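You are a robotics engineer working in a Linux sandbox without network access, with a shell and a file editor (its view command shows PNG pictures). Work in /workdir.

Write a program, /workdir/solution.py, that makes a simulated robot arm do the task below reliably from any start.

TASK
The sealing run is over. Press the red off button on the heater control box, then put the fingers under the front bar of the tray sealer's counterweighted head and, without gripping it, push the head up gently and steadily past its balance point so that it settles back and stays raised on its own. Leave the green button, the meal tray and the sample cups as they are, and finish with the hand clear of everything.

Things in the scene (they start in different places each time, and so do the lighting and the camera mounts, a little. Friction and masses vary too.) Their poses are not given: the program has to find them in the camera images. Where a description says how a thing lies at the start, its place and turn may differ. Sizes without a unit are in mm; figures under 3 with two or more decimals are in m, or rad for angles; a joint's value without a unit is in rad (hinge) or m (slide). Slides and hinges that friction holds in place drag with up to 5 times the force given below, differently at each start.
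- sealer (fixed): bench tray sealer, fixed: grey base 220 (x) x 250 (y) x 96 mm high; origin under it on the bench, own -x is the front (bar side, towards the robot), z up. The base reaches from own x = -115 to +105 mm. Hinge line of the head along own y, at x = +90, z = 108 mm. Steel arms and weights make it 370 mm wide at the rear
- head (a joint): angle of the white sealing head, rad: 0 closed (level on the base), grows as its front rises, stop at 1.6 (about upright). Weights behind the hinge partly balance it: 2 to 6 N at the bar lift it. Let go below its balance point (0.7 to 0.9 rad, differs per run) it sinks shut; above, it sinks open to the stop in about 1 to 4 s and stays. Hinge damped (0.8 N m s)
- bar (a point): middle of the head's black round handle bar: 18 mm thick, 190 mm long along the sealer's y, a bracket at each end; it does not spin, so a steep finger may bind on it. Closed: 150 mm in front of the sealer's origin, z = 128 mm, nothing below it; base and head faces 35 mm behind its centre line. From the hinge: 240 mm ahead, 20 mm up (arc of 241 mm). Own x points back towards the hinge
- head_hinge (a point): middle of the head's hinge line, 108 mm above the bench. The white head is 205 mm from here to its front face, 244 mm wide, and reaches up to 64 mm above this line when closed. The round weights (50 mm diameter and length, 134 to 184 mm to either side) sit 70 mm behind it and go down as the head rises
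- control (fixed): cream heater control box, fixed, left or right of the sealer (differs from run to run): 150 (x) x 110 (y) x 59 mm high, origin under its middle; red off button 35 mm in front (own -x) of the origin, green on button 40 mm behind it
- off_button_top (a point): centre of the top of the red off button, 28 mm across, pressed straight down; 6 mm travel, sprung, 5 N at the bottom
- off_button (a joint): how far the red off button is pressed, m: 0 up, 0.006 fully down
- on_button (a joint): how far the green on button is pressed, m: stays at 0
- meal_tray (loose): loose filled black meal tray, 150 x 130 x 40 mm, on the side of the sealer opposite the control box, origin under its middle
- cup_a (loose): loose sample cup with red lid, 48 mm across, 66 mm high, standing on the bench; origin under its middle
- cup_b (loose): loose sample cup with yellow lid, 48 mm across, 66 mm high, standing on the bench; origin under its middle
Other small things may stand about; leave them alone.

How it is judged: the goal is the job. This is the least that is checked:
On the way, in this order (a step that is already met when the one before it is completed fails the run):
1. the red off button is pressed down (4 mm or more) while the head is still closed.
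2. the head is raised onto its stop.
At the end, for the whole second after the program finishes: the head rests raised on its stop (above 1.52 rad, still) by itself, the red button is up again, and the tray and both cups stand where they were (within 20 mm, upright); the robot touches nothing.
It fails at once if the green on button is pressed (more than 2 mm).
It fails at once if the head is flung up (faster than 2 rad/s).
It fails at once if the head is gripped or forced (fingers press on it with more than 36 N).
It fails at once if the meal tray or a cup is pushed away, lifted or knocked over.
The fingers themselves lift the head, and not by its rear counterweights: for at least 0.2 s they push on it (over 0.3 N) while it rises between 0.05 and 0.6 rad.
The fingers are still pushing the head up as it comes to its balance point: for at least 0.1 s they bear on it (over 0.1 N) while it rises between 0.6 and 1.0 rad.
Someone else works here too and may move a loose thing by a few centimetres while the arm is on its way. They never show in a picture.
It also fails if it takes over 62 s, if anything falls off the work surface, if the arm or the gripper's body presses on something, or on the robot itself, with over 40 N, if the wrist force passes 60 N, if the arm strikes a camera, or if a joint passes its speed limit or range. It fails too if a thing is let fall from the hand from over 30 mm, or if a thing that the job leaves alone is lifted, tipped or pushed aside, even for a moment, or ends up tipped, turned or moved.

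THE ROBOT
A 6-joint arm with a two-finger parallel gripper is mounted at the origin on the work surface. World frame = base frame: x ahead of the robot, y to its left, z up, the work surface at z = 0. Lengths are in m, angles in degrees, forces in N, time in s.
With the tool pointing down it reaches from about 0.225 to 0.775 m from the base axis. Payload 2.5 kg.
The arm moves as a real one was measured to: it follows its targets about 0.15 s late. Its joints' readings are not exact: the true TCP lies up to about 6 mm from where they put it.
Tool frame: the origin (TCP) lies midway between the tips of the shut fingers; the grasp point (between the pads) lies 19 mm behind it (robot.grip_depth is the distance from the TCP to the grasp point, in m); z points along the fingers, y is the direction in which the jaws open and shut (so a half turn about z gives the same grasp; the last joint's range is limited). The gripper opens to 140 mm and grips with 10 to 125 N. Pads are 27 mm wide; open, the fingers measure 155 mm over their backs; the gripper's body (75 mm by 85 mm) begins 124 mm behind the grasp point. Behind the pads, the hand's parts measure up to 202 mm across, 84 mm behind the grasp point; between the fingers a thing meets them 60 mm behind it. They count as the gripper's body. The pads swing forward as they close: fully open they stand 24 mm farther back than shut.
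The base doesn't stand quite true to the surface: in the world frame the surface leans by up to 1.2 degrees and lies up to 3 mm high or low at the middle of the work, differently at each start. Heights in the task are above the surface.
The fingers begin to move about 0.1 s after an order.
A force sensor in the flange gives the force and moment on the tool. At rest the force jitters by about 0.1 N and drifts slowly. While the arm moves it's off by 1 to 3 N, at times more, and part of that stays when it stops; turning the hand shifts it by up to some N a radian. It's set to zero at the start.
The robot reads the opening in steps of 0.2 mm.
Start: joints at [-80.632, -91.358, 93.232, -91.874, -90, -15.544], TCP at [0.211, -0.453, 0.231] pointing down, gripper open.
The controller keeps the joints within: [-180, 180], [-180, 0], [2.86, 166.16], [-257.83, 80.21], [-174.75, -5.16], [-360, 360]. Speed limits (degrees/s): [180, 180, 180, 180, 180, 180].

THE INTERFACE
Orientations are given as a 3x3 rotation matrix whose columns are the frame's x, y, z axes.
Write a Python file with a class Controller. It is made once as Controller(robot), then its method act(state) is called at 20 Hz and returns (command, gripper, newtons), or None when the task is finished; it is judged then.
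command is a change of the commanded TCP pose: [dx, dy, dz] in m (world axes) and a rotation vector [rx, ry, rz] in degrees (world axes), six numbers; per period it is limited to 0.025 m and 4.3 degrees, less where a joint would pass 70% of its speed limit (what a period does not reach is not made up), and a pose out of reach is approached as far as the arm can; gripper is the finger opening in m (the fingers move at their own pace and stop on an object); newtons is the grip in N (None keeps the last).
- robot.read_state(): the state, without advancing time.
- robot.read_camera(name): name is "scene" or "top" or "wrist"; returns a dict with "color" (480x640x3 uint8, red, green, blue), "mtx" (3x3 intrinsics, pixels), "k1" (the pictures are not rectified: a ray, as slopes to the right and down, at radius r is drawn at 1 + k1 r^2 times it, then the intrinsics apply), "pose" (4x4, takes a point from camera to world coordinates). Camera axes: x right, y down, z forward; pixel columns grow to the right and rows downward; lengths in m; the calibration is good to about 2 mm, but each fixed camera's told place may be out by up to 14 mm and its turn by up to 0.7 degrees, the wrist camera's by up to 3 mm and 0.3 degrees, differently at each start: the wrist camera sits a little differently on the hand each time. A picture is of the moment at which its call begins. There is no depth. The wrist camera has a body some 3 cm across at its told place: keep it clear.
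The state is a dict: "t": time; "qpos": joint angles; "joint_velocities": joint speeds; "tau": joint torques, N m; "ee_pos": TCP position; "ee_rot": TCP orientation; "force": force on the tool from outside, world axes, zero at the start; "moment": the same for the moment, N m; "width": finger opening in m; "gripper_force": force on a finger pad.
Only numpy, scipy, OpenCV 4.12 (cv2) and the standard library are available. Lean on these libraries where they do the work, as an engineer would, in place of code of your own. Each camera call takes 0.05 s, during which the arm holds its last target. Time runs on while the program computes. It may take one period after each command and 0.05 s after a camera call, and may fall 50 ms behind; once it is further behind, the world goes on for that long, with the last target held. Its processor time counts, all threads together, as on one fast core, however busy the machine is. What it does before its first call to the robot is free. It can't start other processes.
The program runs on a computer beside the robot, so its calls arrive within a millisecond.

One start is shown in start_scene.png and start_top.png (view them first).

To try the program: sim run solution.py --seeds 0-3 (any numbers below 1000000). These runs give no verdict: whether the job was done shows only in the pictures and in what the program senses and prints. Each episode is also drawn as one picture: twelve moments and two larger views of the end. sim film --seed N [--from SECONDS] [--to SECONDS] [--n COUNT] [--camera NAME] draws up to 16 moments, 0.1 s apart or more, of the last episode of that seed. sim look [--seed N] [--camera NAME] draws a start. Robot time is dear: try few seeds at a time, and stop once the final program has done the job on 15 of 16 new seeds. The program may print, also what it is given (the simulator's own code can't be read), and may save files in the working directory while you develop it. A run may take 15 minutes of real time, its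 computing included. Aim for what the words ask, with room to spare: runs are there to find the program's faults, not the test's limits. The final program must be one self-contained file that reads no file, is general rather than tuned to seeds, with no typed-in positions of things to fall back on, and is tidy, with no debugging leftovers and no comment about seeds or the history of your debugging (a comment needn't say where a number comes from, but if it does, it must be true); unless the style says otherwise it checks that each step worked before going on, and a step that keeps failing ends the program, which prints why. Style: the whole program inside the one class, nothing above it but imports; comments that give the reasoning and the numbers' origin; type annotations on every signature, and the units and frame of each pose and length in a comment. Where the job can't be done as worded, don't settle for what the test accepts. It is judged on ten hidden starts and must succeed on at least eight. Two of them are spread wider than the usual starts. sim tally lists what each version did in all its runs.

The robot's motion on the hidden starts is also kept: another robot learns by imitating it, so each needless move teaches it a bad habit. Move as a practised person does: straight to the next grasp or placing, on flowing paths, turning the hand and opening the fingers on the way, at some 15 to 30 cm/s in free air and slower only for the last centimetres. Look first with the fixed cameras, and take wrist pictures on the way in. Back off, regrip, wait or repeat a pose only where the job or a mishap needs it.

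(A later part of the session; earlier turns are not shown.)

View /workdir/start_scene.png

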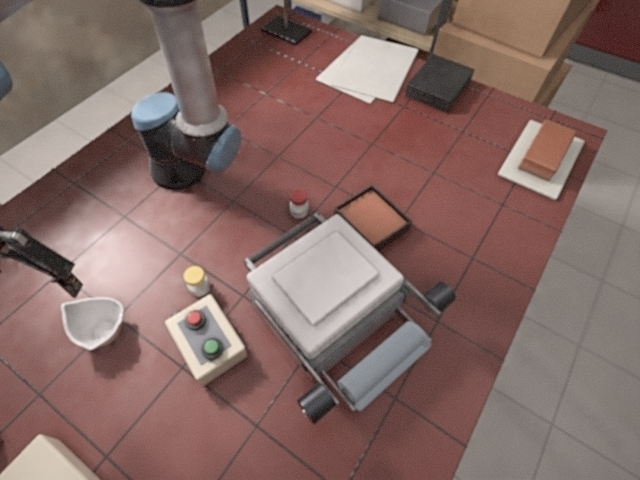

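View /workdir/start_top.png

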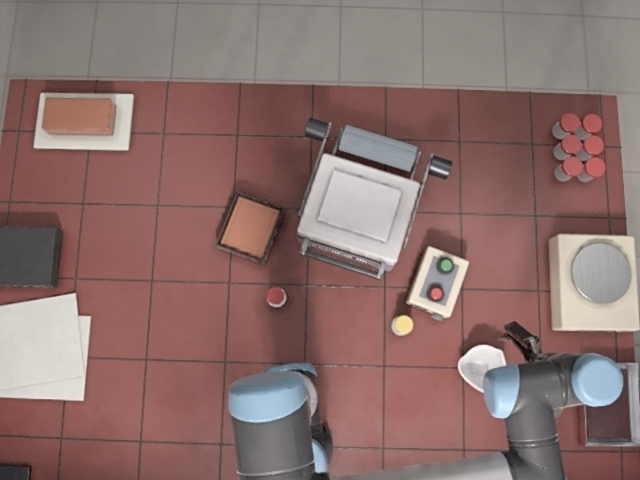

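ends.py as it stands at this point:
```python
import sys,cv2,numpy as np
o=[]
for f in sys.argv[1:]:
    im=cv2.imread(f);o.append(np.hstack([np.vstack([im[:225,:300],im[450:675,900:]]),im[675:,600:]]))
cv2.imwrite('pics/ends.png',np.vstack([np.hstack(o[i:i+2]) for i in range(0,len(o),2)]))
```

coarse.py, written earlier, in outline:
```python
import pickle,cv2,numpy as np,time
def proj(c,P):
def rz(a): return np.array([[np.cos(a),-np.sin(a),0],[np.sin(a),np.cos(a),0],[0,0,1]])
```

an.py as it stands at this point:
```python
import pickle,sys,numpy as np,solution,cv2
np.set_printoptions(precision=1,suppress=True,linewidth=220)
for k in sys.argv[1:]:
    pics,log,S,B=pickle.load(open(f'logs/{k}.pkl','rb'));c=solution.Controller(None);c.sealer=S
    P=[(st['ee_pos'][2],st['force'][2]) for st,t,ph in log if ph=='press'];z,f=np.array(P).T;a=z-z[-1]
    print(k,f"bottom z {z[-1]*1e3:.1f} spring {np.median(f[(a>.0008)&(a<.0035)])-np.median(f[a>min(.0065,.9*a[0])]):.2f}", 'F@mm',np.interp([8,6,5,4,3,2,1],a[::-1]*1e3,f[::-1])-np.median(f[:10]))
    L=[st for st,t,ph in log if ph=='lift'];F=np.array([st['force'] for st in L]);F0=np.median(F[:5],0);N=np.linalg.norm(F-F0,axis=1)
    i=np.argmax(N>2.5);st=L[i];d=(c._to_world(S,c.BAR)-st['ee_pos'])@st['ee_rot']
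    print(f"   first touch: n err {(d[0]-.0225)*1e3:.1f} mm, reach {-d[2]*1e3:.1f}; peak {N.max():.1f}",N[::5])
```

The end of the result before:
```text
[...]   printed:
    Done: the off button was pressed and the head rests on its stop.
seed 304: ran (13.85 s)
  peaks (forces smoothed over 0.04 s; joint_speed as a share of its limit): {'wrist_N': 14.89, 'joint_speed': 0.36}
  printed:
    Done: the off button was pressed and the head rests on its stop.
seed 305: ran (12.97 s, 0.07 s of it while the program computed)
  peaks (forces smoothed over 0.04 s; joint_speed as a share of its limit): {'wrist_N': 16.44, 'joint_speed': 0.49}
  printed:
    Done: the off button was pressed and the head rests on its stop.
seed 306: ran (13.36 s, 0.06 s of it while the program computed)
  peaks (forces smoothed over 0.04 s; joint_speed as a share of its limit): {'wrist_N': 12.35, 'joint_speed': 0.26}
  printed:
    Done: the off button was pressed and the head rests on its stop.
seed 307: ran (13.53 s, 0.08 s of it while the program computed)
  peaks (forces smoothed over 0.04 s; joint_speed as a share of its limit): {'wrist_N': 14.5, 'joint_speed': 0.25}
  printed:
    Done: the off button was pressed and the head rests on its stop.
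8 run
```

```bash
cd /workdir; sim run solution.py --seeds 308-315 | grep -v drawn; python3 ends.py pics/film_*_30[0-7].png; cp pics/ends.png pics/ends1.png; python3 ends.py pics/film_*_30[89].png pics/film_*_31[0-5].png; sim tally
```

View /workdir/pics/ends1.png

View /workdir/pics/ends.png

```text
seed 308: ran (13.77 s, 0.07 s of it while the program computed)
  peaks (forces smoothed over 0.04 s; joint_speed as a share of its limit): {'wrist_N': 13.07, 'joint_speed': 0.36}
  printed:
    Done: the off button was pressed and the head rests on its stop.
seed 309: ran (13.37 s, 0.07 s of it while the program computed)
  peaks (forces smoothed over 0.04 s; joint_speed as a share of its limit): {'wrist_N': 20.06, 'joint_speed': 0.27}
  printed:
    Done: the off button was pressed and the head rests on its stop.
seed 310: ran (14.97 s, 0.07 s of it while the program computed)
  peaks (forces smoothed over 0.04 s; joint_speed as a share of its limit): {'wrist_N': 13.39, 'joint_speed': 0.48}
  printed:
    Done: the off button was pressed and the head rests on its stop.
seed 311: ran (14.17 s, 0.07 s of it while the program computed)
  peaks (forces smoothed over 0.04 s; joint_speed as a share of its limit): {'wrist_N': 14.86, 'joint_speed': 0.34}
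  printed:
    Done: the off button was pressed and the head rests on its stop.
seed 312: ran (12.11 s, 0.06 s of it while the program computed)
  peaks (forces smoothed over 0.04 s; joint_speed as a share of its limit): {'wrist_N': 15.54, 'joint_speed': 0.34}
  printed:
    Done: the off button was pressed and the head rests on its stop.
seed 313: ran (12.72 s, 0.07 s of it while the program computed)
  peaks (forces smoothed over 0.04 s; joint_speed as a share of its limit): {'wrist_N': 10.49, 'joint_speed': 0.33}
  printed:
    Done: the off button was pressed and the head rests on its stop.
seed 314: ran (13.95 s)
  peaks (forces smoothed over 0.04 s; joint_speed as a share of its limit): {'wrist_N': 15.91, 'joint_speed': 0.34}
  printed:
    Done: the off button was pressed and the head rests on its stop.
seed 315: ran (13.72 s, 0.07 s of it while the program computed)
  peaks (forces smoothed over 0.04 s; joint_speed as a share of its limit): {'wrist_N': 19.68, 'joint_speed': 0.33}
  printed:
    Done: the off button was pressed and the head rests on its stop.
8 run
version 1, grab.py: 12 runs, on seeds 0-11; peak wrist force 0 N, highest fall 0 mm, largest shift of a thing to be left alone 0 mm
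version 2, explore.py: 2 runs, on seeds 1,5; peak wrist force 2 N, highest fall 0 mm, largest shift of a thing to be left alone 0 mm
version 3, dev.py: 1 runs, on seeds 1; peak wrist force 18 N, highest fall 0 mm, largest shift of a thing to be left alone 0 mm
version 4, dev.py: 10 runs, on seeds 5-7,100-103; peak wrist force 33 N, highest fall 0 mm, largest shift of a thing to be left alone 0 mm
version 5, stressA.py: 1 runs, on seeds 6; peak wrist force 12 N, highest fall 0 mm, largest shift of a thing to be left alone 0 mm
version 6, stressB.py: 1 runs, on seeds 6; peak wrist force 15 N, highest fall 0 mm, largest shift of a thing to be left alone 0 mm
version 7, stressC.py: 1 runs, on seeds 7; peak wrist force 18 N, highest fall 0 mm, largest shift of a thing to be left alone 0 mm
version 8, stressD.py: 1 runs, on seeds 2; peak wrist force 36 N, highest fall 0 mm, largest shift of a thing to be left alone 0 mm
version 9, solution.py: 8 runs, on seeds 200-207; peak wrist force 16 N, highest fall 0 mm, largest shift of a thing to be left alone 0 mm
version 10, solution.py as it stands: 16 runs, on seeds 300-315; peak wrist force 20 N, highest fall 0 mm, largest shift of a thing to be left alone 0 mm
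```

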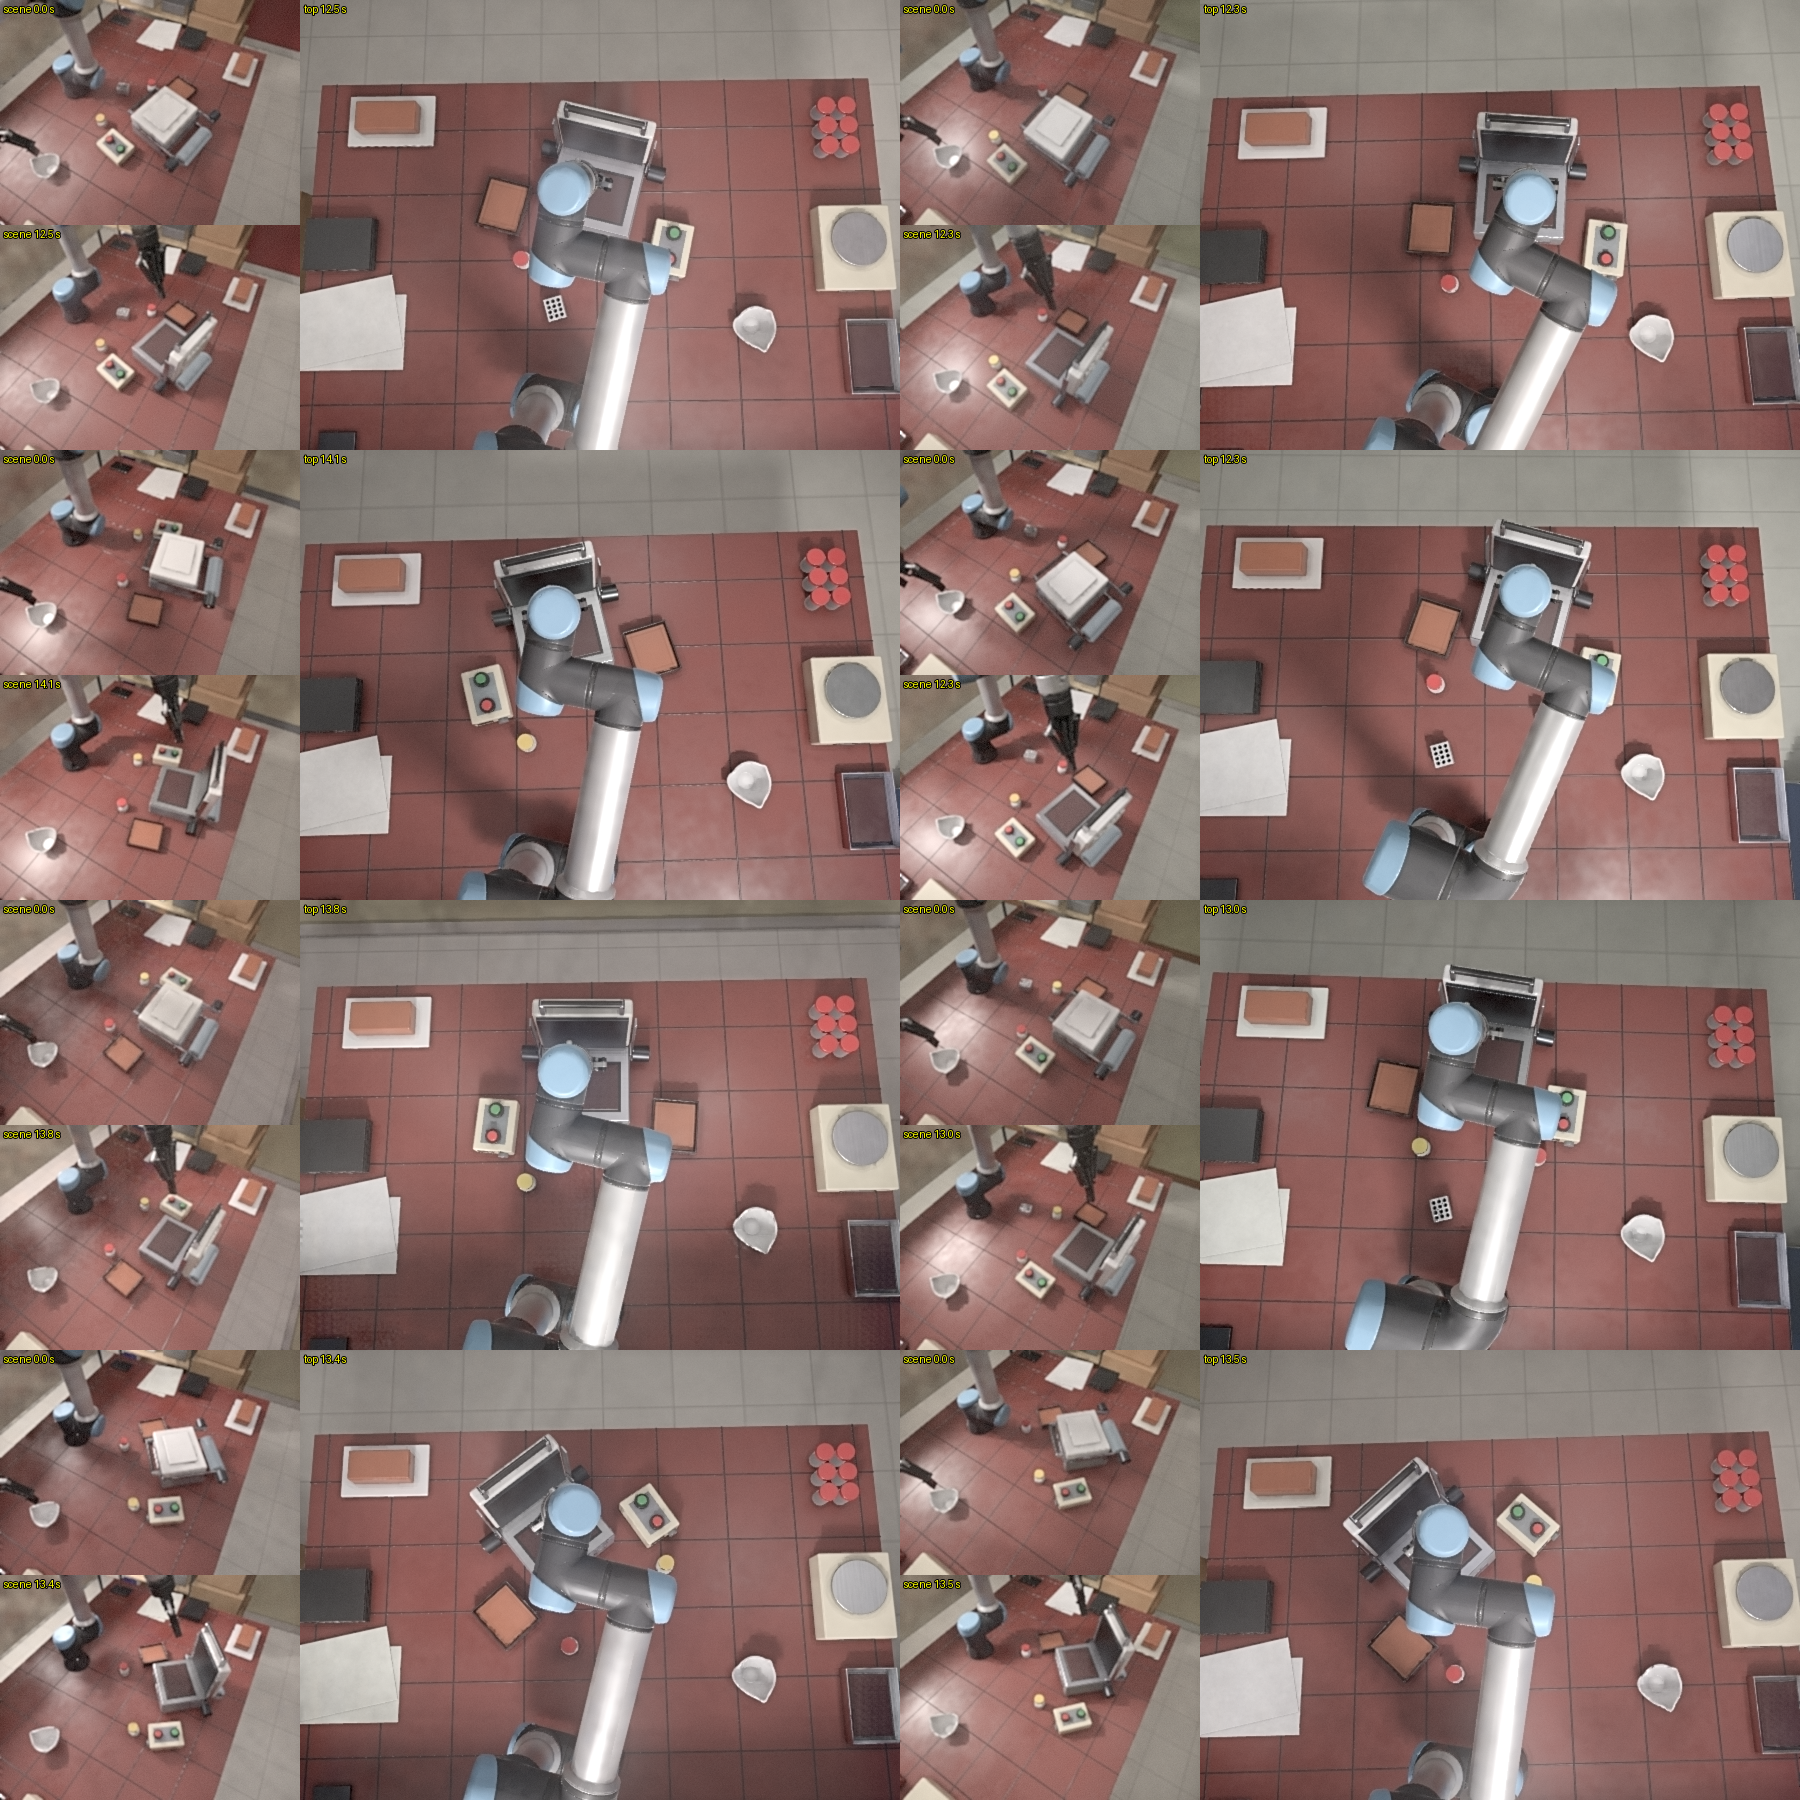

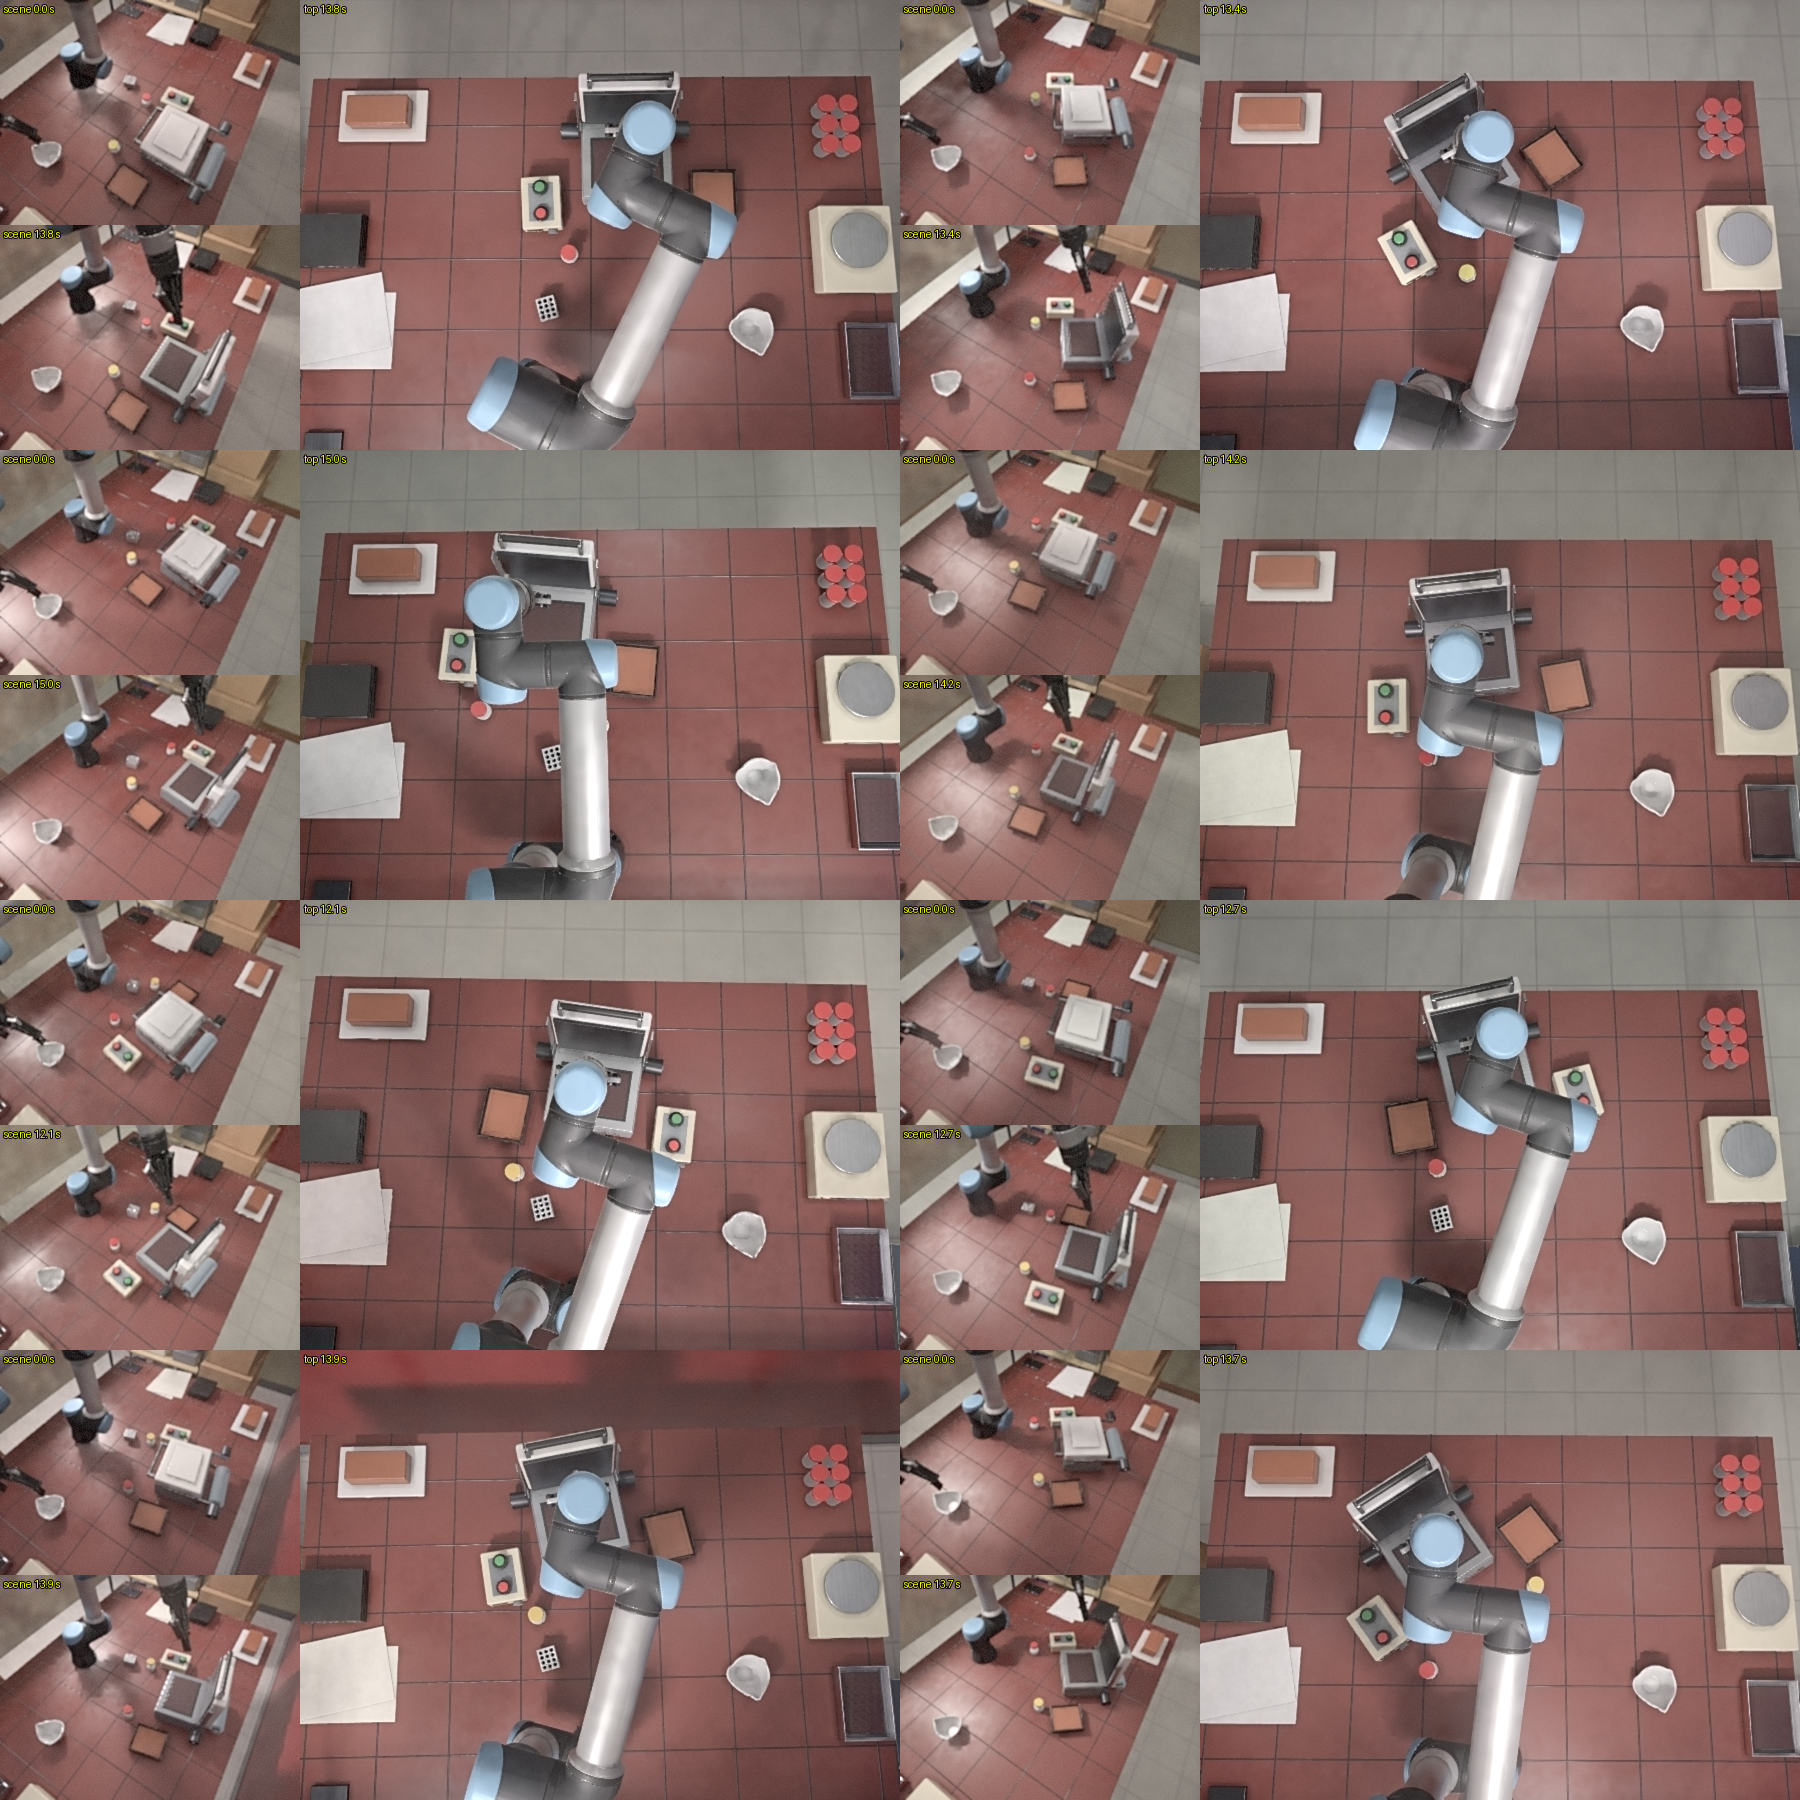

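```bash
cd /workdir; cat > rot.py <<'E'
import pickle,numpy as np,solution
from coarse import rz
class R:
    def read_camera(s,n):return s.p
r=R()
for k in (5,11,12,13,14):
    pics,log,S,B=pickle.load(open(f'logs/{k}.pkl','rb'));row=[]
    for want in (50,58,64,70,-58,-64):
        a=np.radians(want)-S[3];T=np.eye(4);T[:3,:3]=rz(a);o=np.r_[S[:2],0];T[:3,3]=o-rz(a)@o
        P=[dict(p[2],pose=T@p[2]['pose']) for p in pics];c=solution.Controller(r)
        try:
            r.p=P[0];next(c._survey());ok=[]
            for i in (1,2): r.p=P[i];ok.append(c._look_at_buttons() is not None)
            for i in (3,4): r.p=P[i];ok.append(c._look_at_sealer() is not None)
            row.append(f"{want}:{''.join('01'[int(x)] for x in ok)} {np.linalg.norm(c.sealer[:2]-S[:2])*1e3:.0f}mm")
        except c.Mishap as e: row.append(f'{want}:{str(e)[24:]}')
    print(k,row)
E
python3 rot.py
sed 's/itertools.product((.53,.6,.74),.*,(1,-1)):/itertools.product((.56,.66),((.12,1.05),(0,1.05),(-.12,-.8),(0,-.8)),(1,-1)):/' feas.py > feas2.py; python3 feas2.py | cut -c1-150
```

```text
5 ['50:1111 0mm', '58:1111 0mm', '64:1111 0mm', '70:1100 18mm', '-58:1111 0mm', '-64:control box (best match 0.54)']
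11 ['50:1111 4mm', '58:1111 4mm', '64:1111 4mm', '70:control box (best match 0.57)', '-58:1111 4mm', '-64:1111 4mm']
12 ['50:1111 0mm', '58:1111 0mm', '64:1111 0mm', '70:control box (best match 0.55)', '-58:1111 0mm', '-64:1111 0mm']
13 ['50:1111 3mm', '58:1111 3mm', '64:1111 3mm', '70:control box (best match 0.50)', '-58:1111 3mm', '-64:1111 3mm']
14 ['50:1111 6mm', '58:1111 6mm', '64:1111 6mm', '70:control box (best match 0.58)', '-58:1111 6mm', '-64:1111 6mm']
0.56 0.12 1.05 1 pitch 48 t 10.9 err 3e-13 clear 0.076 v [0.43 0.19 0.26 0.29 0.18 0.28] [-127.   73. -115.  -90.] [-90. 136. -76. -50.]
0.56 0.12 1.05 -1 pitch 48 t 10.9 err 7e-13 clear 0.076 v [0.2  0.19 0.26 0.26 0.17 0.25] [-100.   60. -115.  -90.] [-58. 129. -76. -50.]
0.56 0 1.05 1 pitch 48 t 10.5 err 5e-13 clear 0.076 v [0.36 0.22 0.27 0.28 0.16 0.32] [-125.   69. -105.  -90.] [-81. 138. -70. -53.]
0.56 0 1.05 -1 pitch 48 t 10.7 err 3e-13 clear 0.076 v [0.19 0.21 0.27 0.27 0.15 0.3 ] [ -93.   53. -104.  -90.] [-54. 117. -70. -53.]
0.56 -0.12 -0.8 1 pitch 48 t 11.4 err 3e-13 clear 0.061 v [0.2  0.21 0.27 0.43 0.17 0.16] [-110.   73. -177. -123.] [-65. 145. -90. -90.]
0.56 -0.12 -0.8 -1 pitch 48 t 9.7 err 7e-13 clear 0.060 v [0.36 0.18 0.27 0.43 0.23 0.31] [-122.   80. -177. -123.] [-90. 145. -89. -90.]
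0.56 0 -0.8 1 pitch 48 t 11.8 err 4e-14 clear 0.053 v [0.21 0.21 0.26 0.3  0.2  0.18] [-104.   65. -159. -130.] [-61. 136. -89. -90.]
0.56 0 -0.8 -1 pitch 48 t 10.1 err 1e-12 clear 0.053 v [0.31 0.2  0.27 0.3  0.23 0.3 ] [-123.   78. -159. -130.] [-85. 137. -84. -90.]
0.66 0.12 1.05 1 pitch 48 t 10.9 err 8e-14 clear 0.076 v [0.31 0.15 0.24 0.3  0.19 0.21] [-116.   56. -122.  -90.] [-76. 125. -76. -48.]
0.66 0.12 1.05 -1 pitch 48 t 11.2 err 3e-11 clear 0.076 v [0.18 0.3  0.47 0.32 0.19 0.23] [ -92.   28. -122.  -90.] [-42. 116. -75. -48.]
0.66 0 1.05 1 pitch 48 t 10.5 err 8e-14 clear 0.076 v [0.31 0.19 0.25 0.3  0.18 0.27] [-113.   52. -114.  -90.] [-71. 128. -70. -50.]
0.66 0 1.05 -1 pitch 48 t 11.0 err 6e-07 clear 0.076 v [0.17 0.46 0.76 0.48 0.17 0.27] [ -91.    7. -109.  -90.] [-31. 105. -66. -50.]
0.66 -0.12 -0.8 1 pitch 48 t 11.7 err 2e-13 clear 0.061 v [0.19 0.23 0.33 0.41 0.16 0.16] [ -97.   50. -175. -122.] [-52. 131. -84. -90.]
0.66 -0.12 -0.8 -1 pitch 48 t 9.9 err 1e-13 clear 0.061 v [0.26 0.15 0.24 0.41 0.21 0.22] [-105.   65. -175. -122.] [-78. 131. -91. -90.]
0.66 0 -0.8 1 pitch 48 t 12.0 err 2e-12 clear 0.055 v [0.2  0.27 0.4  0.31 0.19 0.17] [-100.   39. -161. -128.] [-47. 123. -80. -90.]
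0.66 0 -0.8 -1 pitch 48 t 10.3 err 2e-13 clear 0.055 v [0.28 0.16 0.24 0.31 0.21 0.22] [-108.   63. -161. -128.] [-75. 126. -88. -90.]
```

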